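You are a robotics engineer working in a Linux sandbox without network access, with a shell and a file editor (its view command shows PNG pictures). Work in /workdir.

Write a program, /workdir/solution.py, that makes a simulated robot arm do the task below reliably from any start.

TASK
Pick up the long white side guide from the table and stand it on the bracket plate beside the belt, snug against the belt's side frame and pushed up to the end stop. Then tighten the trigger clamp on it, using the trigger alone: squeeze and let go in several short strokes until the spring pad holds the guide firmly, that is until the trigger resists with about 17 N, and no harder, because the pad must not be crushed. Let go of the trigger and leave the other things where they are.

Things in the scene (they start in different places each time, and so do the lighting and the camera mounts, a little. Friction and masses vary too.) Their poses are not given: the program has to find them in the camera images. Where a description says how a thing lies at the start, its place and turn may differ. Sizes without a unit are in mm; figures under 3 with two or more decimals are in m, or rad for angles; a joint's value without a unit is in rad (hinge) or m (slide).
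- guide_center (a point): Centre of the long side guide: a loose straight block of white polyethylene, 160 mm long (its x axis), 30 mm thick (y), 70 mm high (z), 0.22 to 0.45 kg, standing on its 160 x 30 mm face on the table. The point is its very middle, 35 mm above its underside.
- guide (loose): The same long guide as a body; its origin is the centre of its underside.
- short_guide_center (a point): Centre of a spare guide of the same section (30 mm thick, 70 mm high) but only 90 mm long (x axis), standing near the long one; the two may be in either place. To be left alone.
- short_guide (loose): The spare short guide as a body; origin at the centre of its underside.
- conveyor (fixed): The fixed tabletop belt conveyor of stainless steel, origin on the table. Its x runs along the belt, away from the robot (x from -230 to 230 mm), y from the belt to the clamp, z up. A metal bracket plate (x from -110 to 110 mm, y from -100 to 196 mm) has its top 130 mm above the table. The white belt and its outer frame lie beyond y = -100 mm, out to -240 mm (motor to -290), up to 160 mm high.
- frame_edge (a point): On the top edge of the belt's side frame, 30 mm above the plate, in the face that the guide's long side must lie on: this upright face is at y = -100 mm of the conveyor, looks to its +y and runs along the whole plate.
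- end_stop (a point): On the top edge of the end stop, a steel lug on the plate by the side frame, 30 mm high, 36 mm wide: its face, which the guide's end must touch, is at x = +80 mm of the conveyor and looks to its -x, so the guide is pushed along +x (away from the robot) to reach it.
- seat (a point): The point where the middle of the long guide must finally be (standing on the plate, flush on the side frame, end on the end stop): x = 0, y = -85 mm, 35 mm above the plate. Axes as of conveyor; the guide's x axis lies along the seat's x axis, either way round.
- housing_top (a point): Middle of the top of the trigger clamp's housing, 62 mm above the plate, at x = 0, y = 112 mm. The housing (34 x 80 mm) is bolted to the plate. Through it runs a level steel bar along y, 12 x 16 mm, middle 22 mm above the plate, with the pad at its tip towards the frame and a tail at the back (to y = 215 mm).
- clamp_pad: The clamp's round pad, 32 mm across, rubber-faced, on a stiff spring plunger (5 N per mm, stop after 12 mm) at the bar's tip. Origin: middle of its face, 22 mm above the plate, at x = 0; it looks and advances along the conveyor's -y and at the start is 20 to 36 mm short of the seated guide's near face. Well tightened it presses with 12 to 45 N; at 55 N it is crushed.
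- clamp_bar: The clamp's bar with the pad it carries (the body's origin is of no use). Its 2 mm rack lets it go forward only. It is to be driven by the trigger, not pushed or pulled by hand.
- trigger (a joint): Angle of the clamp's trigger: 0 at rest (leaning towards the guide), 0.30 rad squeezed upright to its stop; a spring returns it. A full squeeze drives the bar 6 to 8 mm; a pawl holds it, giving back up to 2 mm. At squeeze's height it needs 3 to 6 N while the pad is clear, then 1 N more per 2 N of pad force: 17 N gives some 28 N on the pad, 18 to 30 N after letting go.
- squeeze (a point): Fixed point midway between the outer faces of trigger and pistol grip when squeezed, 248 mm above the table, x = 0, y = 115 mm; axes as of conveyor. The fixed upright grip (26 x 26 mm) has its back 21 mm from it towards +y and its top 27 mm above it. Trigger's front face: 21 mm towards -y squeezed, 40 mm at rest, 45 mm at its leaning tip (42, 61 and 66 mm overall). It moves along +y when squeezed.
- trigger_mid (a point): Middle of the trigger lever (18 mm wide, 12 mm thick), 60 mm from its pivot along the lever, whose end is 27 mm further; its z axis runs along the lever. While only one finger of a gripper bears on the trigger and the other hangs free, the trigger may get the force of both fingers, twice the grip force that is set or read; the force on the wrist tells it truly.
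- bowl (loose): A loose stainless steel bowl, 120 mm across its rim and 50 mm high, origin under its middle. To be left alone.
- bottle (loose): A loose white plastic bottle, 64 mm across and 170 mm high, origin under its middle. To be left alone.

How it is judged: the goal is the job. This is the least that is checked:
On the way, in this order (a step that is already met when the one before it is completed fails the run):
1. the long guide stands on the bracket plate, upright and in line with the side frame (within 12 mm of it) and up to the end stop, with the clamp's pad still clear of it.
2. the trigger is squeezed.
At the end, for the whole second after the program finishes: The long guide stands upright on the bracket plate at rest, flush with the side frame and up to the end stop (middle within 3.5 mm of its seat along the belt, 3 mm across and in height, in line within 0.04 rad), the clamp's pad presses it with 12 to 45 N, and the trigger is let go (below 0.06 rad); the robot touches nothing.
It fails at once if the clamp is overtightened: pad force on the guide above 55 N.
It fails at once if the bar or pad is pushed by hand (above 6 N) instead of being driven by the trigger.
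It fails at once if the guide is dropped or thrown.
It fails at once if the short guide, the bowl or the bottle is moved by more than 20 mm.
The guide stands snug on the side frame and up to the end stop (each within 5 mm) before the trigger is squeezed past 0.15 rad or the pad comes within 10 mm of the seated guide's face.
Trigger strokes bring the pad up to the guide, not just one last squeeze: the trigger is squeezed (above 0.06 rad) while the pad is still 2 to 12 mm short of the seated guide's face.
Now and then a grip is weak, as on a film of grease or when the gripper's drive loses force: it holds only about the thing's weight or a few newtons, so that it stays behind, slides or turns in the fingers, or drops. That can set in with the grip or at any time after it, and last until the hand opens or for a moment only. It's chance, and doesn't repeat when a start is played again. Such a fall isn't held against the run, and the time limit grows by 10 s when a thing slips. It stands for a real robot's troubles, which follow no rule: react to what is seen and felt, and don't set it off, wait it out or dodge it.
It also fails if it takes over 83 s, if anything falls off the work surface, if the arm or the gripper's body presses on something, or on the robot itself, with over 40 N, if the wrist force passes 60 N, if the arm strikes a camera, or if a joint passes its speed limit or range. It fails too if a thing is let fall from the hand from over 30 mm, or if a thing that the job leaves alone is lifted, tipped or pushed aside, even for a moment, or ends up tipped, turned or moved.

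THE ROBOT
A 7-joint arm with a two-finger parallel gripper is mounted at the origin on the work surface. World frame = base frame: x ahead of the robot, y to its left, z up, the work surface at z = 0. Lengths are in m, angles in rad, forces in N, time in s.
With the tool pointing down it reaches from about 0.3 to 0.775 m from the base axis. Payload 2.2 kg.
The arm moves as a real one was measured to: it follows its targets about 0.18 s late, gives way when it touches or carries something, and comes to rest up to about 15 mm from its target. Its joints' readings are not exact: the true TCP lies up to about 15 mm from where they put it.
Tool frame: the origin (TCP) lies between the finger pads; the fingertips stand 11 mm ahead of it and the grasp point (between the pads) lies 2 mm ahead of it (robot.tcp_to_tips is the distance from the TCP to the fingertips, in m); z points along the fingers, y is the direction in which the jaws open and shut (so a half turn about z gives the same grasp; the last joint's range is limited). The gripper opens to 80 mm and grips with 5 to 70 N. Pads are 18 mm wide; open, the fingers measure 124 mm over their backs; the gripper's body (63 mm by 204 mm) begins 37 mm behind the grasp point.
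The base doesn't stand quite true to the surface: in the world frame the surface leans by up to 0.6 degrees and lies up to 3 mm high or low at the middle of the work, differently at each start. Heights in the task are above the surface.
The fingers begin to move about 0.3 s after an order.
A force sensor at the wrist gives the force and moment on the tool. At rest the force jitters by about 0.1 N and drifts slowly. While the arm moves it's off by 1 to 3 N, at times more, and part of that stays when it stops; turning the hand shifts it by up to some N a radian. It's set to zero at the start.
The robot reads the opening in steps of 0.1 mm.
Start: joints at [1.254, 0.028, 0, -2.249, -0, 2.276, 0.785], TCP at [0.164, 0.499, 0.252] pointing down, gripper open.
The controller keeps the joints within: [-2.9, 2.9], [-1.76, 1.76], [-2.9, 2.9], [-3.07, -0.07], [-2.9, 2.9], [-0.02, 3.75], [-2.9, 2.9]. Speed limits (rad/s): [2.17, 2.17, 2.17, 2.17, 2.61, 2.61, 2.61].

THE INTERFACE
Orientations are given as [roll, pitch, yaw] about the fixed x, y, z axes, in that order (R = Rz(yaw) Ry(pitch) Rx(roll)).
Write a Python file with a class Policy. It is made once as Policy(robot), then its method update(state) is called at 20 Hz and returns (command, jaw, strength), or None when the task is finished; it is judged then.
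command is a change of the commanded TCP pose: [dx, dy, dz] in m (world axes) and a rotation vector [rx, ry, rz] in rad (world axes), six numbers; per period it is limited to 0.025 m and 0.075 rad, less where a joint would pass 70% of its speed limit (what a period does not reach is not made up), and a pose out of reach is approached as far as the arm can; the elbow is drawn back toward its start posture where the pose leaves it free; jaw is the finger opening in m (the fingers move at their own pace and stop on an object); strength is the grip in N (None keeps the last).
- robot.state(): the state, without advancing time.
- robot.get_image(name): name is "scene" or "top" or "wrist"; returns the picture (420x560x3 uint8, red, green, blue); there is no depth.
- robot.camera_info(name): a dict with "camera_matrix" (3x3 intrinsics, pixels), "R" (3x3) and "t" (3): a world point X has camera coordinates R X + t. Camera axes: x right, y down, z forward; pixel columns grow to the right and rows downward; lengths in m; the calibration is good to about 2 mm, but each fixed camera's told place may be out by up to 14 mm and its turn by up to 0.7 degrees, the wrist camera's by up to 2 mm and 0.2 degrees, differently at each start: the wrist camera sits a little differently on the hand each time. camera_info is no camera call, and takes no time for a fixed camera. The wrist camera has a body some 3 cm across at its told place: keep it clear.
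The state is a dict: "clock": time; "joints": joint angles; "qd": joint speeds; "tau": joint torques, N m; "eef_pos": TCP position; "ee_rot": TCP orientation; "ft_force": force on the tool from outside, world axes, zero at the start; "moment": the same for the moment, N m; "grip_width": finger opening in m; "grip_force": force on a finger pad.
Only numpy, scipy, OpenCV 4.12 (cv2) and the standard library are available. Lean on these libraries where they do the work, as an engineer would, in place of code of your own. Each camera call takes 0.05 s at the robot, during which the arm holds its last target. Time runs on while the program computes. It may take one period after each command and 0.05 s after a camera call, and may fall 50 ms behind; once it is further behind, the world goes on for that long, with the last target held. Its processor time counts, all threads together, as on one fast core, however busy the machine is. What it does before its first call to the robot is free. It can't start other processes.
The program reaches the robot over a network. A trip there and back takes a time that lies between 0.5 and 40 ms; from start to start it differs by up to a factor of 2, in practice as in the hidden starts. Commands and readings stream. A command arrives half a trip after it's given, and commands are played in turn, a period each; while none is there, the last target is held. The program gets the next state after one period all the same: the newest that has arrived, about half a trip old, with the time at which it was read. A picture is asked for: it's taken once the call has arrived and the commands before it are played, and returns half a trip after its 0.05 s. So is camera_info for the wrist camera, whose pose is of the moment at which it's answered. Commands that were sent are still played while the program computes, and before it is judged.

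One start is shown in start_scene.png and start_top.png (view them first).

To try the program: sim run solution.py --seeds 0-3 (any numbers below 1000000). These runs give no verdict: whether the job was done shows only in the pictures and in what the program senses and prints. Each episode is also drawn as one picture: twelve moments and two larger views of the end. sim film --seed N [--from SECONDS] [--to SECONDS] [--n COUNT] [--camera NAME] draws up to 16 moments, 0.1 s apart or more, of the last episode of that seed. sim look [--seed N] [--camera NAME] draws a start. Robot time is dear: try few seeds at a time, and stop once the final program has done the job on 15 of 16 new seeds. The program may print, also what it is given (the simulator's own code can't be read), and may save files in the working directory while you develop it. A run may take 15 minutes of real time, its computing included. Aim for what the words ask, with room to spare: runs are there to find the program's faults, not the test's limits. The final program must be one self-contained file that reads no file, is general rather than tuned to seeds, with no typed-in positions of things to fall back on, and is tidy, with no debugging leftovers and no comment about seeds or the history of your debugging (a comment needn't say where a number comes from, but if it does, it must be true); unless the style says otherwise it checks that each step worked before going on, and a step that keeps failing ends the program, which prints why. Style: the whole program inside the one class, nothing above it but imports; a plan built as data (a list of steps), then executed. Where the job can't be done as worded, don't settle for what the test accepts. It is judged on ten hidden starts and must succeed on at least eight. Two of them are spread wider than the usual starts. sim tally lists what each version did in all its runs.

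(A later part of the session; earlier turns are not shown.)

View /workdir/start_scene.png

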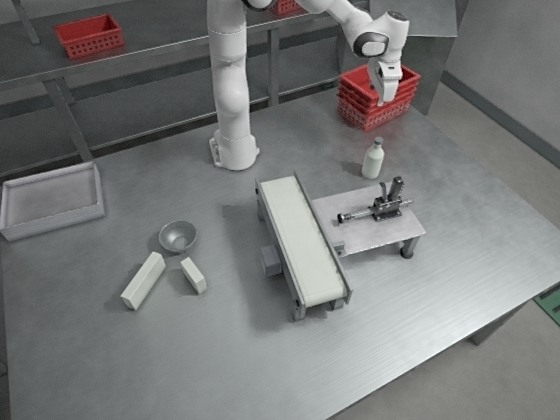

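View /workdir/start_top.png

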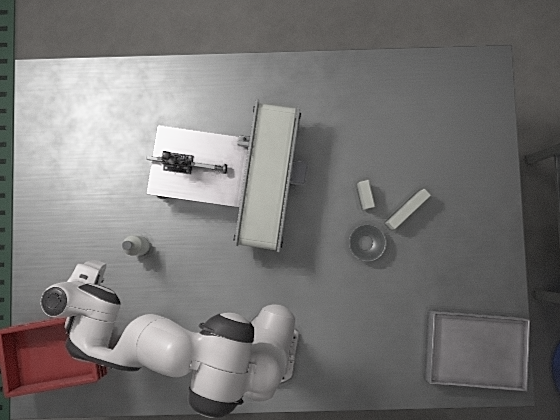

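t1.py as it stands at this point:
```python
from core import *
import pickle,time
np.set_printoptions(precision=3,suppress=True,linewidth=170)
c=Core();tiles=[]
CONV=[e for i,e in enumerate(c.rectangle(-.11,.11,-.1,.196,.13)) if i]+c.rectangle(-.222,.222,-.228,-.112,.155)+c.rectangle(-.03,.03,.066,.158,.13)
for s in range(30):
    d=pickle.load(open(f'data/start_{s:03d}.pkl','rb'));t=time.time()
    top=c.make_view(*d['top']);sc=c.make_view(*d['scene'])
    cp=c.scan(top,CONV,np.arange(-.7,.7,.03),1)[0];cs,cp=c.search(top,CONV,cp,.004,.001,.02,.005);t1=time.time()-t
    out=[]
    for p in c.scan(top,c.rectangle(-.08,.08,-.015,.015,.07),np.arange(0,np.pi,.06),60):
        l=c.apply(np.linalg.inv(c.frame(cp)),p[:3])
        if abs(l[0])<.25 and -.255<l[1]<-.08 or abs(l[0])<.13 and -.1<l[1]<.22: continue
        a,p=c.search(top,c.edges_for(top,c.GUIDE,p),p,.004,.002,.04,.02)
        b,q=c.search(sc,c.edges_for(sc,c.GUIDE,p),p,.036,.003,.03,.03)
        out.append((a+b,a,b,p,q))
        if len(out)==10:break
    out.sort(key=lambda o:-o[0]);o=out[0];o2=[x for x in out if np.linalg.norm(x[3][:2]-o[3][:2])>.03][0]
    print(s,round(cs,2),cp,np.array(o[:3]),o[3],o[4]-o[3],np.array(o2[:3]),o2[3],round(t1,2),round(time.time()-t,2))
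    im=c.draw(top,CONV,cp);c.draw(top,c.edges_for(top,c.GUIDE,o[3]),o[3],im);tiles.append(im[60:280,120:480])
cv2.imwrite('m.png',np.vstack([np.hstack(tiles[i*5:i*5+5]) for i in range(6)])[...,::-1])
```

```bash
cd /workdir; cat > solution.py <<'E'
import itertools
from collections import Counter, deque
from types import SimpleNamespace

import cv2
import numpy as np
from scipy.optimize import least_squares
from scipy.spatial.transform import Rotation


class Policy:
    """Seats the long guide on the conveyor's plate and tightens the trigger clamp on it.

    Things are found by fitting their edges to pictures: roughly in the fixed cameras, then
    exactly in the wrist camera, whose errors are the hand's own. Contacts are made by force.
    A pose is (x, y, z, yaw), optionally followed by roll and pitch. Units: m, rad, N, s.
    """

    # (step, step to go back to when it fails). A step is a generator that yields once a
    # period and returns None if it worked, or else the reason why not.
    PLAN = [
        ("survey", "survey"),
        ("measure_conveyor", "measure_conveyor"),
        ("measure_guide", "recover_guide"),
        ("grasp", "recover_guide"),
        ("carry", "recover_guide"),
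        ("seat", "recover_guide"),
        ("inspect_seat", "recover_guide"),
        ("straddle_trigger", "inspect_seat"),
        ("tighten", "straddle_trigger"),
        ("withdraw", "withdraw"),
    ]
    TRIES = 3
    DT = 0.05

    # Sizes, and places in the conveyor's frame.
    GUIDE = np.array([0.160, 0.030, 0.070])
    SPARE = np.array([0.090, 0.030, 0.070])
    BOWL_RADIUS, BOWL_HEIGHT = 0.060, 0.050
    PLATE_Z, BELT_Z, FRAME_Z = 0.130, 0.152, 0.160
    PLATE = (-0.110, 0.110, -0.100, 0.196)
    BELT = (-0.232, 0.232, -0.242, -0.100)
    MOTOR = (-0.012, 0.068, -0.290, -0.240)
    SEAT = np.array([0.0, -0.085, 0.130])
    SQUEEZE_Z, GRIP_BACK_Y, SQUEEZED_WIDTH = 0.248, 0.136, 0.042
    VIEWPOINT = np.array([0.020, 0.045, 0.410])

    # Handling.
    GRASP_DEPTH = 0.016      # TCP below the guide's top
    CARRY_Z = 0.250          # TCP height at which the held guide clears the belt
    HOLD_FORCE = 60.0
    STROKE_FORCE = 9.0       # harmless even if one finger alone gives the trigger twice this
    TRIGGER_FORCE = 17.0
    STROKE_OPENING = 0.076

    # The arm: modified DH rows (a, d, alpha / 90 deg), and the lag of each joint due to friction.
    LINKS = [(0, 0.333, 0), (0, 0, -1), (0, 0.316, 1), (0.0825, 0, 1),
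             (-0.0825, 0.384, -1), (0, 0, 1), (0.088, 0, 1)]
    STICTION = np.array([0.003, 0.006, 0.003, 0.007, 0.011, 0.010, 0.017])

    # ------------------------------------------------------------------ running the plan

    def __init__(self, robot):
        self.robot = robot
        self.forces = deque(maxlen=3)
        self.read(robot.state())
        self.goal = np.r_[self.pos, self.yaw]
        self.trail = deque([self.goal.copy()] * 6, maxlen=6)
        self.sent_pos, self.sent_rot = self.pos.copy(), self.rot
        self.trim, self.slip = np.zeros(6), np.zeros(7)
        self.free = np.eye(3)        # projects on the directions held by position, not by force
        self.jaw, self.strength = 0.08, 20.0
        self.zero = np.zeros(3)
        self.script = self.execute()

    def update(self, state):
        self.read(state)
        try:
            next(self.script)
        except StopIteration:
            return None
        return self.servo(), self.jaw, self.strength

    def execute(self):
        names = [name for name, _ in self.PLAN]
        failures, index = Counter(), 0
        while index < len(self.PLAN):
            name, fallback = self.PLAN[index]
            trouble = yield from getattr(self, name)()
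            self.free = np.eye(3)
            if trouble is None:
                index += 1
                continue
            failures[name] += 1
            print(f"{self.clock:.1f} s, {name}: {trouble}")
            if failures[name] >= self.TRIES:
                print(f"Giving up: {name} keeps failing.")
                return
            if fallback == "recover_guide":
                trouble = yield from self.recover_guide()
                if trouble:
                    print(f"Giving up: {trouble}")
                    return
                fallback = "measure_guide"
            index = names.index(fallback)
        print(f"Done at {self.clock:.1f} s.")

    # ------------------------------------------------------------------ the steps

    def survey(self):
        """Find the conveyor, both guides and the bowl in the fixed cameras."""
        yield
        top, scene = self.look("top"), self.look("scene")
        outline = (self.rectangle(*self.PLATE, self.PLATE_Z)[1:]
                   + self.rectangle(-0.222, 0.222, -0.228, -0.112, self.BELT_Z)
                   + self.rectangle(-0.030, 0.030, 0.067, 0.157, self.PLATE_Z))
        pose = self.scan(top, outline, np.arange(-0.8, 0.81, 0.04), 1)[0]
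        score, self.conveyor = self.search(top, outline, pose, 0.004, 0.001, 0.03, 0.005)
        if score < 0.4:
            return "no conveyor in the top picture"
        _, in_scene = self.search(scene, outline, self.conveyor, 0.045, 0.003, 0.03, 0.015)
        scene.P = scene.P @ self.frame(in_scene) @ np.linalg.inv(self.frame(self.conveyor))

        rim = [(self.BOWL_RADIUS * np.cos(a), self.BOWL_RADIUS * np.sin(a), self.BOWL_HEIGHT)
               for a in np.linspace(0, 2 * np.pi, 21)]
        for view in top, scene:
            self.hide_conveyor(view)
        self.bowl = self.scan(top, list(zip(rim, rim[1:])), [0], 1)[0]
        pairs = [(a + b, long, short) for (a, long), (b, short) in itertools.product(
                     self.find_blocks(self.GUIDE, top, scene), self.find_blocks(self.SPARE, top, scene))
                 if self.gap(self.footprint(short, self.SPARE), long, self.extent(self.GUIDE)) > -0.004]
        if not pairs:
            return "the two guides are not in the pictures"
        _, self.guide, self.spare = max(pairs, key=lambda pair: pair[0])

    def measure_conveyor(self):
        """Fit the plate and clamp in the wrist camera and carry the correction over to the rest."""
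        yield from self.go_to_viewpoint()
        view, rough = self.look("wrist"), self.conveyor
        edges = self.plate_edges(seated=False)
        _, pose = self.search(view, edges, rough, 0.048, 0.003, 0.045, 0.015, np.arange(-0.016, 0.029, 0.004))
        share, pose = self.refine(view, edges, pose)
        if share < 0.6:
            return f"only {share:.0%} of the plate's edges fit"
        self.conveyor = pose
        shift = self.level(pose) - rough
        self.guide, self.spare, self.bowl = (p + shift * [1, 1, 1, 0] for p in (self.guide, self.spare, self.bowl))

    def measure_guide(self):
        """Fit the guide from right above it; pull it clear first if the conveyor is in the way."""
        for _ in range(3):
            yaw = self.choose_grasp().yaw
            above = self.guide + [0.02 * np.cos(yaw), 0.02 * np.sin(yaw), 0.23, 0]
            yield from self.travel(np.r_[above[:3], yaw])
            yield from self.settle(0.01)
            view = self.look("wrist")
            if self.height_of(self.guide) < self.PLATE_Z / 2:
                self.hide_conveyor(view)
            share, pose = self.fit_block(view, self.GUIDE, self.guide, 0.039)
            if share < 0.55:
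                return f"only {share:.0%} of the guide's edges fit"
            if self.height_of(self.guide) < self.PLATE_Z / 2:
                shift = np.clip(pose - self.guide, -0.03, 0.03) * [1, 1, 1, 0]
                self.spare, self.bowl = self.spare + shift, self.bowl + shift
            self.guide = pose
            if self.can_lift(self.guide):
                return None
            trouble = yield from self.drag_clear()
            if trouble:
                return trouble
        return "the guide cannot be brought clear of the conveyor"

    def grasp(self):
        """Take the guide by its top and check that it is between the pads."""
        self.hold = self.choose_grasp()
        target = self.hand_on(self.guide, self.hold.offset, self.hold.yaw)
        self.jaw, self.strength = self.hold.opening, self.HOLD_FORCE
        yield from self.move([target + [0, 0, max(self.goal[2] - target[2] - 0.03, 0.04), 0],
                              target + [0, 0, 0.04, 0]], stop=self.bumped(12))
        yield from self.settle(0.002)
        if (yield from self.move([target], speed=0.06, stop=self.bumped(7))):
            return "the hand met something on the way down"
        yield from self.settle(0.002)
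        self.jaw = 0.0
        yield from self.wait_for_fingers()
        if not self.holding():
            return f"the fingers closed to {self.width * 1000:.0f} mm, not on the guide"
        self.hold.offset = (self.pos - self.guide[:3]) @ [np.cos(self.yaw), np.sin(self.yaw), 0]

    def carry(self):
        """Bring the guide over the gap between the side frame and the pad."""
        hover = self.on_conveyor(self.SEAT + [self.hold.offset - 0.010, 0.008, 0])
        hover[2] += self.CARRY_Z - self.PLATE_Z
        bumped = self.bumped(15)
        path = [np.r_[self.goal[:2], hover[2], self.goal[3]], hover, hover - [0, 0, 0.025, 0]]
        if (yield from self.move(path, stop=lambda: bumped() or not self.holding())):
            return "the guide hit something" if self.holding() else "the guide slipped out of the hand"
        yield from self.settle(0.002)
        if not self.holding():
            return "the guide slipped out of the hand"

    def seat(self):
        """Put the guide down, slide it to the side frame and on to the end stop, and let go."""
        standing = self.SEAT + [self.hold.offset, 0, self.GUIDE[2] - self.GRASP_DEPTH]
        self.tare()
        low = np.r_[self.goal[:2], self.on_conveyor(standing)[2] + 0.006, self.goal[3]]
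        yield from self.move([low], speed=0.05, stop=self.bumped(6))
        for axis, sign, name in (2, -1, "plate"), (1, -1, "side frame"), (0, 1, "end stop"):
            push = {2: {2: -5}, 1: {2: -4, 1: -7}, 0: {2: -4, 1: -3, 0: 8}}[axis]
            beyond = lambda: sign * (self.local()[axis] - standing[axis])
            met = yield from self.press(push, axis, lambda: beyond() > 0.009 or not self.holding())
            if not met or beyond() < -0.009:
                return f"the guide did not come to rest on the {name}"
        yield from self.press({2: -4, 1: -5, 0: 3}, 1, lambda: not self.holding())
        yield from self.let_go()

    def inspect_seat(self):
        """Check in the wrist camera that the guide stands at its seat."""
        yield from self.go_to_viewpoint()
        view = self.look("wrist")
        share, pose = self.refine(view, self.plate_edges(seated=True), self.conveyor, reach=(7, 4, 2))
        if share > 0.6:
            self.conveyor = pose
        share, self.guide = self.fit_block(view, self.GUIDE, self.on_conveyor(self.SEAT), 0.018, known_height=True)
        along, across, _ = self.local(self.guide[:3]) - self.SEAT
        turn = self.wrap(self.guide[3] - self.conveyor[3])
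        print(f"Guide is {along * 1000:.1f} mm along, {across * 1000:.1f} mm across, {turn:.3f} rad from its seat.")
        if share < 0.5 or abs(along) > 0.003 or abs(across) > 0.003 or abs(turn) > 0.025:
            return "the guide is not at its seat"

    def straddle_trigger(self):
        """Lower the open fingers round the trigger and the pistol grip."""
        self.jaw, self.strength = 0.08, self.STROKE_FORCE
        self.back = self.GRIP_BACK_Y
        target = self.on_conveyor([0, self.back - 0.0335, self.SQUEEZE_Z + 0.001])
        yield from self.move([target + [0, 0, 0.05, 0]])
        yield from self.settle(0.0015)
        if (yield from self.move([target], speed=0.05, stop=self.bumped(5))):
            yield from self.move([target + [0, 0, 0.05, 0]])
            return "a finger met the clamp on the way down"
        yield from self.settle(0.002)

    def tighten(self):
        """Stroke the trigger until it stands against TRIGGER_FORCE short of its stop."""
        stop_width = None
        for stroke in range(1, 15):
            yield from self.stroke(self.SQUEEZED_WIDTH - 0.003)
            if stop_width is None or self.width > stop_width + 0.0008:
                yield from self.squeeze(self.TRIGGER_FORCE if stop_width else self.STROKE_FORCE)
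            width, force = self.width, self.trigger_force()
            if stop_width is None and abs(width - self.SQUEEZED_WIDTH) < 0.003:
                stop_width = width
            if force > 3 and self.trigger_force(back=True) > 3:
                self.back = self.local()[1] + width / 2
            yield from self.stroke(self.STROKE_OPENING)
            if width < self.SQUEEZED_WIDTH - 0.002:
                return "the fingers missed the trigger"
            if width > (stop_width or self.SQUEEZED_WIDTH) + 0.0015 and force > self.TRIGGER_FORCE - 1.5:
                print(f"Trigger stands against {force:.1f} N on stroke {stroke}.")
                return None
            stop_width = stop_width or self.SQUEEZED_WIDTH
        return "the trigger never became firm"

    def withdraw(self):
        self.jaw = 0.08
        yield from self.settle(0.002)
        yield from self.move([self.goal + [0, 0, 0.08, 0]], speed=0.12)
        yield from self.settle(0.01)
        if self.local()[2] < self.SQUEEZE_Z + 0.05:
            return "the hand is not clear of the clamp"

    def recover_guide(self):
        """Let go of the guide, or note where it was lost, and find it again from above."""
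        yield
        return "no recovery"

    def drag_clear(self):
        yield
        return "no drag"

    # ------------------------------------------------------------------ parts of steps

    def go_to_viewpoint(self):
        yield from self.travel(self.on_conveyor(self.VIEWPOINT))
        yield from self.settle(0.01)

    def travel(self, target):
        """Move with an empty hand, keeping above the clamp."""
        floor = self.conveyor[2] + 0.32
        near = lambda p: self.local(p[:3])[1] > -0.06
        path = [target]
        if self.goal[2] < min(floor, target[2]) - 0.01 or (near(target) and self.goal[2] < floor):
            path.insert(0, np.r_[self.goal[:2], floor if near(target) or near(self.goal) else target[2], self.goal[3]])
        elif near(self.goal) and target[2] < floor:
            path.insert(0, np.r_[(self.goal[:2] + 2 * target[:2]) / 3, max(floor, self.goal[2] - 0.08),
                                 (self.goal[3] + 2 * target[3]) / 3])
        yield from self.move(path, speed=0.4, overlap=0.45 if near(self.goal) and len(path) > 1 and self.goal[2] > floor else 0.25)

    def let_go(self):
        self.jaw = self.hold.opening
        yield from self.wait_for_fingers()
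        self.regain_position()
        yield from self.move([self.goal + [0, 0, 0.05, 0]], speed=0.15)

    def stroke(self, opening):
        """Run the fingers to an opening while the hand keeps the rear finger at the pistol grip."""
        self.regain_position()
        self.strength = self.STROKE_FORCE
        closing = opening < self.width
        ramp = np.linspace(self.width, opening, 11 if closing else 8)[1:]
        widths = deque(maxlen=4)
        for tick in range(40):
            self.jaw = ramp[min(tick, len(ramp) - 1)]
            coming = ramp[np.clip(tick - 3, 0, len(ramp) - 1)]
            if closing:
                y = self.back - max(coming, self.width - 0.010, self.SQUEEZED_WIDTH) / 2
            else:
                y = self.back - coming / 2 + 0.003 * min(1, tick / len(ramp))
            wanted = self.on_conveyor([0, y, self.SQUEEZE_Z + 0.001])
            self.goal += np.clip(wanted - self.goal, -0.003, 0.003)
            yield
            widths.append(self.width)
            if tick > len(ramp) + 3 and (np.ptp(widths) < 0.0003 if closing else self.width > opening - 0.004):
                break
        if not closing:
            self.tare()

    def squeeze(self, force):
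        """Raise the force on the trigger, yielding sideways so that both fingers share the load."""
        side = self.axes()[:, 1]
        self.free = np.eye(3) - np.outer(side, side)
        self.jaw = 0.03
        widths = deque(maxlen=6)
        for _ in range(70):
            pull = self.felt()[1]
            self.goal[:3] += side * np.clip(0.00008 * pull, -0.0006, 0.0006)
            self.strength = np.clip(force + min(pull, 2) / 2, 5, self.strength + 0.7)
            yield
            widths.append(self.width)
            if len(widths) == widths.maxlen and np.ptp(widths) < 0.00025 and abs(self.trigger_force() - force) < 1:
                return

    def trigger_force(self, back=False):
        """The fingers share twice the grip force; the wrist feels the difference between them."""
        return self.grip_force + self.felt()[1] / (2 if back else -2)

    def holding(self):
        return abs(self.width - self.GUIDE[1]) < 0.004

    # ------------------------------------------------------------------ choosing a grasp

    def hand_on(self, guide, offset, yaw):
        return np.r_[guide[:3] + [offset * np.cos(yaw), offset * np.sin(yaw), self.GUIDE[2] - self.GRASP_DEPTH], yaw]

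    def room_for_hand(self, hand, opening):
        """Least distance from the lowered hand to the conveyor, the spare guide and the bowl."""
        if self.height_of(hand) > self.PLATE_Z:
            return 1.0
        T, reach = self.frame(hand), opening / 2 + 0.018
        fingers = self.apply(T, self.sample(self.rectangle(-0.011, 0.011, -reach, reach, 0), 0.008)[0])
        body = self.apply(T, self.sample(self.rectangle(-0.032, 0.032, -0.102, 0.102, 0)
                                         + self.rectangle(0.032, 0.087, -0.008, 0.028, 0), 0.012)[0])
        return min(self.gap_to_conveyor(body), self.gap_to_loose(fingers))

    def choose_grasp(self):
        """The grasp nearest the guide's middle that leaves the hand room."""
        best = None
        bearing = np.arctan2(self.guide[1], self.guide[0])
        for yaw in self.wrap(self.guide[3]) + np.pi * np.arange(-1, 2):
            if not -1.9 < yaw - bearing < 3.3:
                continue
            for offset, opening in itertools.product(np.arange(-0.066, 0.067, 0.011), (0.050, 0.042)):
                room = self.room_for_hand(self.hand_on(self.guide, offset, yaw), opening)
                cost = (abs(offset) + 0.008 * abs(yaw - self.conveyor[3]) + 2 * (0.050 - opening)
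                        + 4 * max(0, 0.012 - room) + 20 * max(0, 0.004 - room))
                if best is None or cost < best.cost:
                    best = SimpleNamespace(cost=cost, yaw=yaw, offset=offset, opening=opening, room=room)
        return best

    def can_lift(self, guide):
        return (self.height_of(guide) > self.PLATE_Z / 2
                or self.gap_to_conveyor(self.footprint(guide, self.GUIDE)) > 0.008)

    def gap_to_conveyor(self, points):
        return min(self.gap(points, self.level(self.conveyor), part) for part in (self.BELT, self.MOTOR, self.PLATE))

    def gap_to_loose(self, points):
        to_bowl = np.linalg.norm(points[:, :2] - self.bowl[:2], axis=1).min() - self.BOWL_RADIUS
        return min(to_bowl, self.gap(points, self.spare, self.extent(self.SPARE)))

    @staticmethod
    def gap(points, pose, extent):
        """Least signed distance, seen from above, from points to a rectangle at a pose."""
        c, s = np.cos(pose[3]), np.sin(pose[3])
        p = (points[:, :2] - pose[:2]) @ np.array([[c, -s], [s, c]])
        out = np.maximum(np.array(extent[::2]) - p, p - np.array(extent[1::2]))
        return (np.linalg.norm(np.maximum(out, 0), axis=1) + np.minimum(out.max(1), 0)).min()

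    @staticmethod
    def extent(size):
        return -size[0] / 2, size[0] / 2, -size[1] / 2, size[1] / 2

    def footprint(self, pose, size):
        return self.apply(self.frame(pose), self.sample(self.rectangle(*self.extent(size), 0), 0.005)[0])

    # ------------------------------------------------------------------ frames

    @staticmethod
    def frame(pose):
        T = np.eye(4)
        roll, pitch = pose[4:6] if len(pose) > 4 else (0, 0)
        T[:3, :3] = Rotation.from_euler("xyz", [roll, pitch, pose[3]]).as_matrix()
        T[:3, 3] = pose[:3]
        return T

    @staticmethod
    def apply(T, points):
        return np.asarray(points) @ T[:3, :3].T + T[:3, 3]

    @staticmethod
    def wrap(yaw):
        """The same line's direction within a quarter turn of zero."""
        return (yaw + np.pi / 2) % np.pi - np.pi / 2

    def level(self, conveyor):
        """The untilted conveyor pose that has its plate in the same place."""
        up = [0, 0, self.PLATE_Z]
        return np.r_[self.apply(self.frame(conveyor), up) - up, conveyor[3]]

    def on_conveyor(self, point):
        return np.r_[self.apply(self.frame(self.conveyor), point), self.conveyor[3]]

    def local(self, point=None):
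        """A point (the TCP if none is given) in the conveyor's frame."""
        return self.apply(np.linalg.inv(self.frame(self.conveyor)), self.pos if point is None else point)

    def height_of(self, pose):
        return pose[2] - self.conveyor[2]

    def axes(self):
        return self.frame(self.conveyor[:4])[:3, :3]

    # ------------------------------------------------------------------ moving and feeling

    def read(self, state):
        self.clock, self.joints, self.joint_speeds = state["clock"], state["joints"], state["qd"]
        self.pos = np.array(state["eef_pos"])
        self.rot = Rotation.from_euler("xyz", state["ee_rot"])
        self.yaw = state["ee_rot"][2]
        self.width, self.grip_force = state["grip_width"], state["grip_force"]
        self.forces.append(np.array(state["ft_force"]))

    def jacobian(self):
        T, columns = np.eye(4), []
        for (a, d, twist), q in zip(self.LINKS, self.joints):
            ca, sa, c, s = 1 - abs(twist), twist, np.cos(q), np.sin(q)
            T = T @ np.array([[c, -s, 0, a], [s * ca, c * ca, -sa, -d * sa], [s * sa, c * sa, ca, d * ca], [0, 0, 0, 1]])
            columns.append(np.r_[np.cross(T[:3, 2], self.pos - T[:3, 3]), T[:3, 2]])
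        return np.array(columns).T

    @staticmethod
    def pointing_down(yaw):
        return Rotation.from_euler("xyz", [np.pi, 0, yaw])

    def error_to(self, pose):
        return np.r_[self.free @ (pose[:3] - self.pos), (self.pointing_down(pose[3]) * self.rot.inv()).as_rotvec()]

    def servo(self):
        """The command that follows the goal, with joint friction fed forward and the rest trimmed out."""
        error = self.error_to(np.mean(list(self.trail)[:5], axis=0))
        change = self.goal - self.trail[-1]
        calm = np.exp(-np.linalg.norm((self.goal - self.trail[0]) * [1, 1, 1, 0.2]) / 0.02)
        self.trail.append(self.goal.copy())
        J = self.jacobian()
        drive = np.linalg.pinv(J) @ (np.r_[change[:3], 0, 0, change[3]] + 0.12 * calm * error)
        self.slip = np.clip(self.slip + drive / (0.4 * self.STICTION), -1, 1)
        limit = np.repeat([0.004, 0.02], 3)
        self.trim = np.clip(self.trim + 0.08 * calm * np.clip(error, -limit, limit), -4 * limit, 4 * limit)
        extra = self.trim + J @ (self.STICTION * self.slip)
        step = self.goal[:3] + extra[:3] - self.sent_pos
        turn = (Rotation.from_rotvec(extra[3:]) * self.pointing_down(self.goal[3]) * self.sent_rot.inv()).as_rotvec()
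        step *= 0.024 / max(np.linalg.norm(step), 0.024)
        turn *= 0.072 / max(np.linalg.norm(turn), 0.072)
        self.sent_pos, self.sent_rot = self.sent_pos + step, Rotation.from_rotvec(turn) * self.sent_rot
        return np.r_[step, turn]

    def move(self, path, speed=0.3, overlap=0.2, stop=None):
        """Glide through poses, each leg starting shortly before the last ends. True if stopped early."""
        start = self.goal.copy()
        legs = np.diff([start, *path], axis=0)
        lengths = np.linalg.norm(legs[:, :3], axis=1)
        spans = np.max([1.5 * lengths / speed, 1.5 * abs(legs[:, 3]) / 1.2, np.sqrt(6 * lengths / 1.2)], axis=0) + self.DT
        begins = np.r_[0, np.cumsum(spans[:-1] - overlap * np.minimum(spans[:-1], spans[1:]))]
        for t in np.arange(self.DT, begins[-1] + spans[-1] + self.DT, self.DT):
            u = np.clip((t - begins) / spans, 0, 1)
            self.goal = start + (u * u * (3 - 2 * u)) @ legs
            yield
            if stop and stop():
                self.goal = np.mean([self.trail[0], self.trail[2]], axis=0)
                return True
        return False

    def settle(self, tolerance, timeout=1.5):
        """Wait until the hand is at its goal and at rest."""
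        for tick in range(round(timeout / self.DT)):
            yield
            still = np.linalg.norm(self.jacobian()[:3] @ self.joint_speeds) < 0.008
            if tick > 2 and still and np.linalg.norm(self.goal[:3] - self.pos) < tolerance:
                return

    def wait_for_fingers(self):
        widths = deque(maxlen=4)
        for tick in range(40):
            yield
            widths.append(self.width)
            if tick > 10 and np.ptp(widths) < 0.0003:
                return

    def tare(self):
        self.zero = np.mean(self.forces, axis=0)

    def felt(self):
        """Force on the tool since the last tare, along the conveyor's axes."""
        return (np.mean(self.forces, axis=0) - self.zero) @ self.axes()

    def bumped(self, limit):
        self.tare()
        return lambda: np.linalg.norm(self.felt()) > limit

    def press(self, push, axis, give_up):
        """Push with forces {conveyor axis: N} until the hand stands against the one along axis."""
        held = self.axes()[:, list(push)]
        self.free = np.eye(3) - held @ held.T
        wanted, places = np.array(list(push.values())), deque(maxlen=5)
        for _ in range(100):
            felt = self.felt()
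            self.goal[:3] += held @ np.clip(0.0001 * (wanted + felt[list(push)]), -0.0006, 0.0006)
            yield
            places.append(self.local()[axis])
            if give_up():
                return False
            if len(places) == places.maxlen and np.ptp(places) < 0.0004 and -felt[axis] / push[axis] > 0.8:
                return True
        return False

    def regain_position(self):
        """Leave force control: where the hand is becomes the goal."""
        self.goal[:3] -= (np.eye(3) - self.free) @ (self.goal[:3] - self.pos)
        self.trail.extend([self.goal.copy()] * self.trail.maxlen) if np.trace(self.free) < 2.5 else None
        self.free = np.eye(3)

    # ------------------------------------------------------------------ seeing

    def look(self, camera):
        image, info = self.robot.get_image(camera), self.robot.camera_info(camera)
        R, t = np.array(info["R"]), np.array(info["t"])
        log = np.log(image.astype(np.float32) + 12)
        return SimpleNamespace(log=log, eye=-R.T @ t, P=np.array(info["camera_matrix"]) @ np.c_[R, t],
                               field=self.edge_field(log, 1.5 if camera == "wrist" else 0.8),
                               hidden=np.zeros(image.shape[:2], np.float32))

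    @staticmethod
    def edge_field(log, blur):
        """Per pixel (cos, sin) of twice the edge normal's angle, fading where contrast is low."""
        smooth = cv2.GaussianBlur(log, (0, 0), blur)
        gx, gy = cv2.Sobel(smooth, -1, 1, 0, scale=1 / 8), cv2.Sobel(smooth, -1, 0, 1, scale=1 / 8)
        xx, yy, xy = (cv2.transform(a, np.full((1, 3), 1 / 3)) for a in (gx * gx, gy * gy, gx * gy))
        norm = xx + yy + (0.016 / blur) ** 2
        return np.dstack([(xx - yy) / norm, 2 * xy / norm])

    def hide_conveyor(self, view):
        """Mark the pixels where the conveyor covers the table."""
        T = self.frame(self.conveyor)
        for extent, heights in (self.BELT, (0.11, self.FRAME_Z)), (self.PLATE, (self.PLATE_Z,)), (self.MOTOR, (0.08, 0.14)):
            grid = itertools.product(np.linspace(*extent[:2], 5), np.linspace(*extent[2:], 5), heights)
            points = self.apply(T, list(grid))
            points = points[points @ view.P[2, :3] + view.P[2, 3] > 0.03]
            if len(points):
                cv2.fillConvexPoly(view.hidden, cv2.convexHull(np.rint(self.project(view, points)).astype(np.int32)), 1)
        view.hidden = cv2.dilate(view.hidden, np.ones((5, 5)))
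        view.field = view.field * (1 - view.hidden[..., None])

    def plate_edges(self, seated):
        """Edges seen from the viewpoint: plate, clamp's foot, pistol grip's top, side frame, end stop."""
        near, far, inner, outer = self.PLATE
        z, top = self.PLATE_Z, self.FRAME_Z
        edges = [((near, inner + 0.02, z), (near, outer, z)), ((far, -0.050, z), (far, outer, z)),
                 ((near, outer, z), (-0.025, outer, z)), ((0.005, outer, z), (far, outer, z)),
                 ((0.030, 0.067, 0.135), (0.030, 0.157, 0.135)),
                 ((0.030, 0.067, 0.135), (0.008, 0.067, 0.135)), ((0.030, 0.157, 0.135), (0.015, 0.157, 0.135)),
                 ((-0.012, 0.115, 0.274), (-0.012, 0.131, 0.274))]
        if not seated:
            edges += [((near, inner, z), (0.075, inner, z)), ((0.080, inner, top), (0.080, -0.064, top))]
        return edges

    @staticmethod
    def rectangle(x0, x1, y0, y1, z):
        corners = [(x0, y0, z), (x1, y0, z), (x1, y1, z), (x0, y1, z)]
        return list(zip(corners, corners[1:] + corners[:1]))

    def block_edges(self, view, size, pose):
        """The edges of a block (origin under its middle) that face the camera."""
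        eye = self.apply(np.linalg.inv(self.frame(pose)), view.eye)
        bounds = np.array([size * [-0.5, -0.5, 0], size * [0.5, 0.5, 1]])
        facing = [eye < bounds[0], eye > bounds[1]]
        edges = []
        for k, a, b in itertools.product(range(3), (0, 1), (0, 1)):
            i, j = (k + 1) % 3, (k + 2) % 3
            if facing[a][i] or facing[b][j]:
                edge = bounds.copy()
                edge[:, i], edge[:, j] = bounds[a, i], bounds[b, j]
                edges.append(edge)
        return edges

    @staticmethod
    def sample(edges, step):
        """Points along edges, with the direction and the number of the edge at each."""
        edges = np.array(edges, float)
        spans = edges[:, 1] - edges[:, 0]
        lengths = np.linalg.norm(spans, axis=1)
        counts = np.maximum(2, np.rint(lengths / step)).astype(int)
        ids = np.repeat(np.arange(len(edges)), counts)
        u = np.concatenate([(np.arange(n) + 0.5) / n for n in counts])
        return edges[ids, 0] + u[:, None] * spans[ids], (spans / lengths[:, None])[ids], ids

    @staticmethod
    def project(view, points):
        h = points @ view.P[:, :3].T + view.P[:, 3]
        return h[..., :2] / h[..., 2:]

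    def normals(self, view, points, directions):
        d = self.project(view, points + 1e-3 * directions) - self.project(view, points)
        return d[:, ::-1] * [-1, 1] / np.linalg.norm(d, axis=1, keepdims=True)

    @staticmethod
    def lookup(image, pixels):
        return cv2.remap(image, pixels.astype(np.float32), None, cv2.INTER_LINEAR)

    def scan(self, view, edges, yaws, count, z=0.0):
        """The best few poses of a set of level edges anywhere within reach."""
        cell, corner, (nx, ny) = 0.003, np.array([0.15, -0.75]), (235, 430)
        edges = np.array(edges, float)
        margin = int(np.linalg.norm(edges[..., :2], axis=-1).max() / cell) + 2
        x0, y0 = corner - margin * cell
        fields = {}
        for height in np.unique(edges[..., 2]):
            H = view.P @ np.array([[cell, 0, x0], [0, cell, y0], [0, 0, z + height], [0, 0, 1]])
            flat, hidden = (cv2.warpPerspective(a, H, (nx + 2 * margin, ny + 2 * margin), borderValue=1,
                                                flags=cv2.INTER_LINEAR | cv2.WARP_INVERSE_MAP)
                            for a in (view.log, view.hidden))
            fields[height] = self.edge_field(flat, 0.9) * (1 - cv2.dilate(hidden, np.ones((3, 3))))[..., None]
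        best, best_yaw = np.zeros((ny, nx), np.float32), np.zeros((ny, nx))
        points, _, ids = self.sample(edges, 3.5 * cell)
        for yaw in yaws:
            cells = np.rint(self.apply(self.frame([0, 0, 0, yaw]), points)[:, :2] / cell).astype(int) + margin
            score = np.zeros_like(best)
            for k, (p, q) in enumerate(edges):
                angle = 2 * (yaw + np.arctan2(q[1] - p[1], q[0] - p[0]))
                support = cv2.transform(fields[p[2]], -np.array([[np.cos(angle), np.sin(angle)]]))
                for i, j in cells[ids == k]:
                    score += support[j:j + ny, i:i + nx]
            best_yaw[score > best] = yaw
            best = np.maximum(best, score)
        rows, columns = np.nonzero(best == cv2.dilate(best, np.ones((7, 7))))
        return [np.r_[corner + cell * np.array([columns[k], rows[k]]), z, best_yaw[rows[k], columns[k]]]
                for k in np.argsort(-best[rows, columns])[:count]]

    def search(self, view, edges, pose, span, step, turn, turn_step, heights=(0,)):
        """Grid search round a pose. Returns the mean edge support and the best pose."""
        points, directions, _ = self.sample(edges, 0.008)
        grid = lambda reach, pitch: pitch * np.arange(-round(reach / pitch), round(reach / pitch) + 1)
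        shifts = np.array(list(itertools.product(grid(span, step), grid(span, step), heights)))
        moved = (shifts @ view.P[:, :3].T).astype(np.float32)
        field = np.dstack([view.field, view.hidden])
        best = (-np.inf, pose)
        for yaw in pose[3] + grid(turn, turn_step):
            T = self.frame(np.r_[pose[:3], yaw])
            world = self.apply(T, points)
            nx, ny = self.normals(view, world, directions @ T[:3, :3].T).T
            weights = np.c_[nx * nx - ny * ny, 2 * nx * ny, np.full(len(nx), 0.4)]    # hidden points count as fair
            h = (world @ view.P[:, :3].T + view.P[:, 3]).astype(np.float32) + moved[:, None]
            found = cv2.remap(field, h[..., 0] / h[..., 2], h[..., 1] / h[..., 2], cv2.INTER_LINEAR)
            score = found.reshape(len(shifts), -1) @ weights.ravel().astype(np.float32) / len(points)
            if score.max() > best[0]:
                best = (score.max(), np.r_[pose[:3] + shifts[score.argmax()], yaw])
        return best

    def refine(self, view, edges, pose, reach=(6, 3, 2), height_sigma=0.02):
        """Fit a pose to the nearest edges in the picture. Returns the share of points that fit, and the pose."""
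        points, directions, ids = self.sample(edges, 0.003)
        pose = np.r_[pose, 0, 0][:6]
        prior = np.r_[pose[2], 0, 0]
        smooth = cv2.GaussianBlur(view.log, (0, 0), 0.8)
        for radius in reach:
            T = self.frame(pose)
            world = self.apply(T, points)
            pixels, normals = self.project(view, world), self.normals(view, world, directions @ T[:3, :3].T)
            seen = ((pixels > radius + 2) & (pixels < np.array(smooth.shape[1::-1]) - radius - 3)).all(1)
            seen &= self.lookup(view.hidden, pixels[None])[0] < 0.5
            s = np.arange(-radius - 1, radius + 1.01, 0.25)
            profile = self.lookup(smooth, pixels[:, None] + s[:, None] * normals[:, None])
            slope, s = profile[:, 6:] - profile[:, :-6], s[3:-3]
            for k in np.unique(ids):
                slope[ids == k] = cv2.blur(slope[ids == k], (1, 3))
            strength = np.linalg.norm(slope, axis=2) * np.exp(-0.5 * (s / (1.2 * radius)) ** 2)
            offset, peak = s[strength.argmax(1)], strength.max(1)
            good = seen & (peak > 0.025) & (abs(offset) < radius + 0.1)
            if good.sum() < 20:
                return 0.0, pose
            found, weight = (pixels + offset[:, None] * normals)[good], np.sqrt(np.minimum(peak[good] / 0.15, 1))

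            def misfit(p):
                return np.sum((self.project(view, self.apply(self.frame(p), points[good])) - found) * normals[good], axis=1)

            def residuals(p):
                return np.r_[weight * misfit(p), np.repeat(0.7 * (p[[2, 4, 5]] - prior) / [height_sigma, 0.02, 0.02], 8)]

            pose = least_squares(residuals, pose, x_scale=[1, 1, 1, 10, 10, 10], loss="cauchy", f_scale=0.7, max_nfev=15).x
        return np.sum(abs(misfit(pose)) < 1.2) / seen.sum(), pose

    def shade(self, view, size, pose):
        """Mean log brightness of a block's top."""
        line = np.linspace([-0.4, 0, 1], [0.4, 0, 1], 12) * size
        return np.median(self.lookup(view.log, self.project(view, self.apply(self.frame(pose), line))[None]))

    def find_blocks(self, size, top, scene):
        """Scored candidates for a white block standing on the table."""
        white = self.shade(top, np.array([0.4, 0, self.BELT_Z]), self.on_conveyor([0, -0.17, 0]))
        candidates = []
        for pose in self.scan(top, self.rectangle(*self.extent(size), size[2]), np.arange(0, np.pi, 0.07), 12):
            a, pose = self.search(top, self.block_edges(top, size, pose), pose, 0.004, 0.002, 0.04, 0.02)
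            b, _ = self.search(scene, self.block_edges(scene, size, pose), pose, 0.012, 0.003, 0.03, 0.03)
            candidates.append((a + b - max(0, abs(self.shade(top, size, pose) - white) - 0.15), pose))
        return candidates

    def fit_block(self, view, size, pose, span, known_height=False):
        """Exact pose of a block whose pose is roughly known, and the share of its edges that fit."""
        heights = (0,) if known_height else np.arange(-0.012, 0.013, 0.004)
        _, pose = self.search(view, self.block_edges(view, size, pose), pose, span, 0.002, 0.06, 0.02, heights)
        share, pose = self.refine(view, self.block_edges(view, size, pose), pose, (4, 3, 2), 0.001 if known_height else 0.02)
        up = [0, 0, size[2]]
        return share, np.r_[self.apply(self.frame(pose), up) - up, pose[3]]
E
cat > devtail.py <<'E'

import pickle,time,os
_Base=Policy
class _Spy:
    def __init__(s,r,shots): s.r=r;s.shots=shots;s.state=r.state
    def get_image(s,n): s.im=s.r.get_image(n);return s.im
    def camera_info(s,n):
        ci=s.r.camera_info(n);s.shots.append((n,s.im,ci,s.r.state()['clock']));return ci
class Policy(_Base):
    def __init__(s,robot):
        s.log=[];s.shots=[];s.fits=[];s.phase='';s.file='data/run_%d.pkl'%(time.time()*1e6);print(s.file)
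        for n in [p[0] for p in s.PLAN]+['recover_guide','drag_clear','stroke','squeeze','press','let_go']:
            if hasattr(s,n): setattr(s,n,s.wrapstep(n,getattr(s,n)))
        super().__init__(_Spy(robot,s.shots))
    def wrapstep(s,n,f):
        def g(*a,**k):
            s.phase=n;t=s.clock
            r=yield from f(*a,**k)
            loc=s.local()*1000 if hasattr(s,'conveyor') else 0
            if n!='stroke' or a[0]<.05: print(f'  {t:5.1f}-{s.clock:5.1f} {n} r={r} loc={np.round(loc,1)} err={np.round((s.pos-s.goal[:3])*1000,1)} F={np.round(s.felt(),1)} w={s.width*1000:.1f} g={s.grip_force:.1f}')
            if n=='withdraw':
                yield from s.move([s.on_conveyor([0,-.05,.31])]); yield from s.settle(.01); s.look('wrist')
            return r
        return g
    def refine(s,view,edges,pose,*a,**k):
        r=super().refine(view,edges,pose,*a,**k);s.fits.append((len(s.shots)-1,np.array(edges),r[1]));print('    fit',round(r[0],2),np.round(r[1],4));return r
    def update(s,st):
        try: r=super().update(st)
        except Exception: s.save();raise
        s.log.append((st,s.goal.copy(),s.phase,s.jaw,s.strength,s.trim.copy(),s.slip.copy(),s.sent_pos.copy(),s.zero.copy()))
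        if r is None or (st['clock']>82 and len(s.log)%20==0): s.save()
        return r
    def save(s): pickle.dump(dict(log=s.log,shots=s.shots,fits=s.fits,conv=getattr(s,'conveyor',None)),open(s.file,'wb'))
E
cat > dev.sh <<'E'
#!/bin/bash
cat solution.py ${TAIL:-devtail.py} > dev.py; sim run dev.py --seeds $1 > last.txt; cat last.txt >> all.txt
python3 - <<'P'
import re,os
for s,f in re.findall(r'seed (\d+): .*?(data/run_\d+.pkl)',open('last.txt').read(),re.S):
    if os.path.exists(f): os.rename(f,f'data/seed_{s}.pkl')
P
cat last.txt
E
chmod +x dev.sh
cat > t4.py <<'E'
import pickle,time,sys,numpy as np,cv2
from solution import Policy
np.set_printoptions(precision=3,suppress=True,linewidth=170)
class R:
    def __init__(s,d): s.d=d
    def state(s): return dict(clock=0,joints=np.zeros(7),qd=np.zeros(7),eef_pos=[.16,.5,.25],ee_rot=[np.pi,0,1.25],grip_width=.08,grip_force=0,ft_force=np.zeros(3))
    def get_image(s,n): return s.d[n][0]
    def camera_info(s,n): return s.d[n][1]
tiles=[]
for s in range(80):
    d=pickle.load(open(f'data/start_{s:03d}.pkl','rb'));c=Policy(R(d));t=time.time();list(c.survey());t=time.time()-t
    t1=time.time();g=c.choose_grasp();t1=time.time()-t1
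    if abs(g.offset)>.005 or g.room<.012 or g.opening<.05 or not c.can_lift(c.guide) or s<3: print(s,round(t,2),round(t1,2),c.local(c.guide[:3]),{k:round(v,3) for k,v in vars(g).items()},c.can_lift(c.guide))
    v=c.look('top');im=d['top'][0].copy()
    for e,p,col in (c.block_edges(v,c.GUIDE,c.guide),c.guide,(255,0,0)),(c.block_edges(v,c.SPARE,c.spare),c.spare,(0,255,0)),(c.rectangle(-.01,.01,-.01,.01,.05),c.bowl,(0,0,255)):
        for u in np.rint(c.project(v,c.apply(c.frame(p),c.sample(e,.006)[0]))).astype(int): im[np.clip(u[1],0,419),np.clip(u[0],0,559)]=col
    im=im[90:290,270:480].copy();cv2.putText(im,str(s),(170,15),0,.5,(255,255,0));tiles.append(im)
cv2.imwrite('m.png',np.vstack([np.hstack(tiles[i*10:i*10+10]) for i in range(8)])[...,::-1])
E
OMP_NUM_THREADS=1 python3 t4.py
```

View /workdir/m.png

```text
0 1.74 0.03 [ 0.118 -0.256  0.   ] {'cost': np.float64(0.088), 'yaw': np.float64(-1.702), 'offset': np.float64(0.066), 'opening': 0.05, 'room': np.float64(0.009)} False
1 1.56 0.02 [-0.263 -0.697  0.   ] {'cost': np.float64(0.006), 'yaw': np.float64(0.98), 'offset': np.float64(-0.0), 'opening': 0.05, 'room': np.float64(0.094)} True
2 1.2 0.02 [ 0.109 -0.607  0.   ] {'cost': np.float64(0.007), 'yaw': np.float64(0.63), 'offset': np.float64(-0.0), 'opening': 0.05, 'room': np.float64(0.035)} True
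11 1.57 0.02 [-0.021 -0.365  0.   ] {'cost': np.float64(0.156), 'yaw': np.float64(-0.602), 'offset': np.float64(-0.055), 'opening': 0.05, 'room': np.float64(0.001)} True
31 1.53 0.02 [-0.034 -0.533  0.   ] {'cost': np.float64(0.034), 'yaw': np.float64(1.45), 'offset': np.float64(-0.022), 'opening': 0.05, 'room': np.float64(0.017)} True
57 1.48 0.02 [-0.127 -0.416  0.   ] {'cost': np.float64(0.018), 'yaw': np.float64(-0.942), 'offset': np.float64(-0.011), 'opening': 0.05, 'room': np.float64(0.014)} True
60 1.63 0.01 [-0.025 -0.35   0.   ] {'cost': np.float64(0.413), 'yaw': np.float64(0.0), 'offset': np.float64(-0.044), 'opening': 0.05, 'room': np.float64(-0.01)} True
73 1.71 0.01 [-0.127 -0.317  0.   ] {'cost': np.float64(0.355), 'yaw': np.float64(0.63), 'offset': np.float64(-0.066), 'opening': 0.05, 'room': np.float64(-0.007)} True
75 1.65 0.01 [-0.125 -0.559  0.   ] {'cost': np.float64(0.033), 'yaw': np.float64(-0.082), 'offset': np.float64(-0.0), 'opening': 0.05, 'room': np.float64(0.004)} True
```

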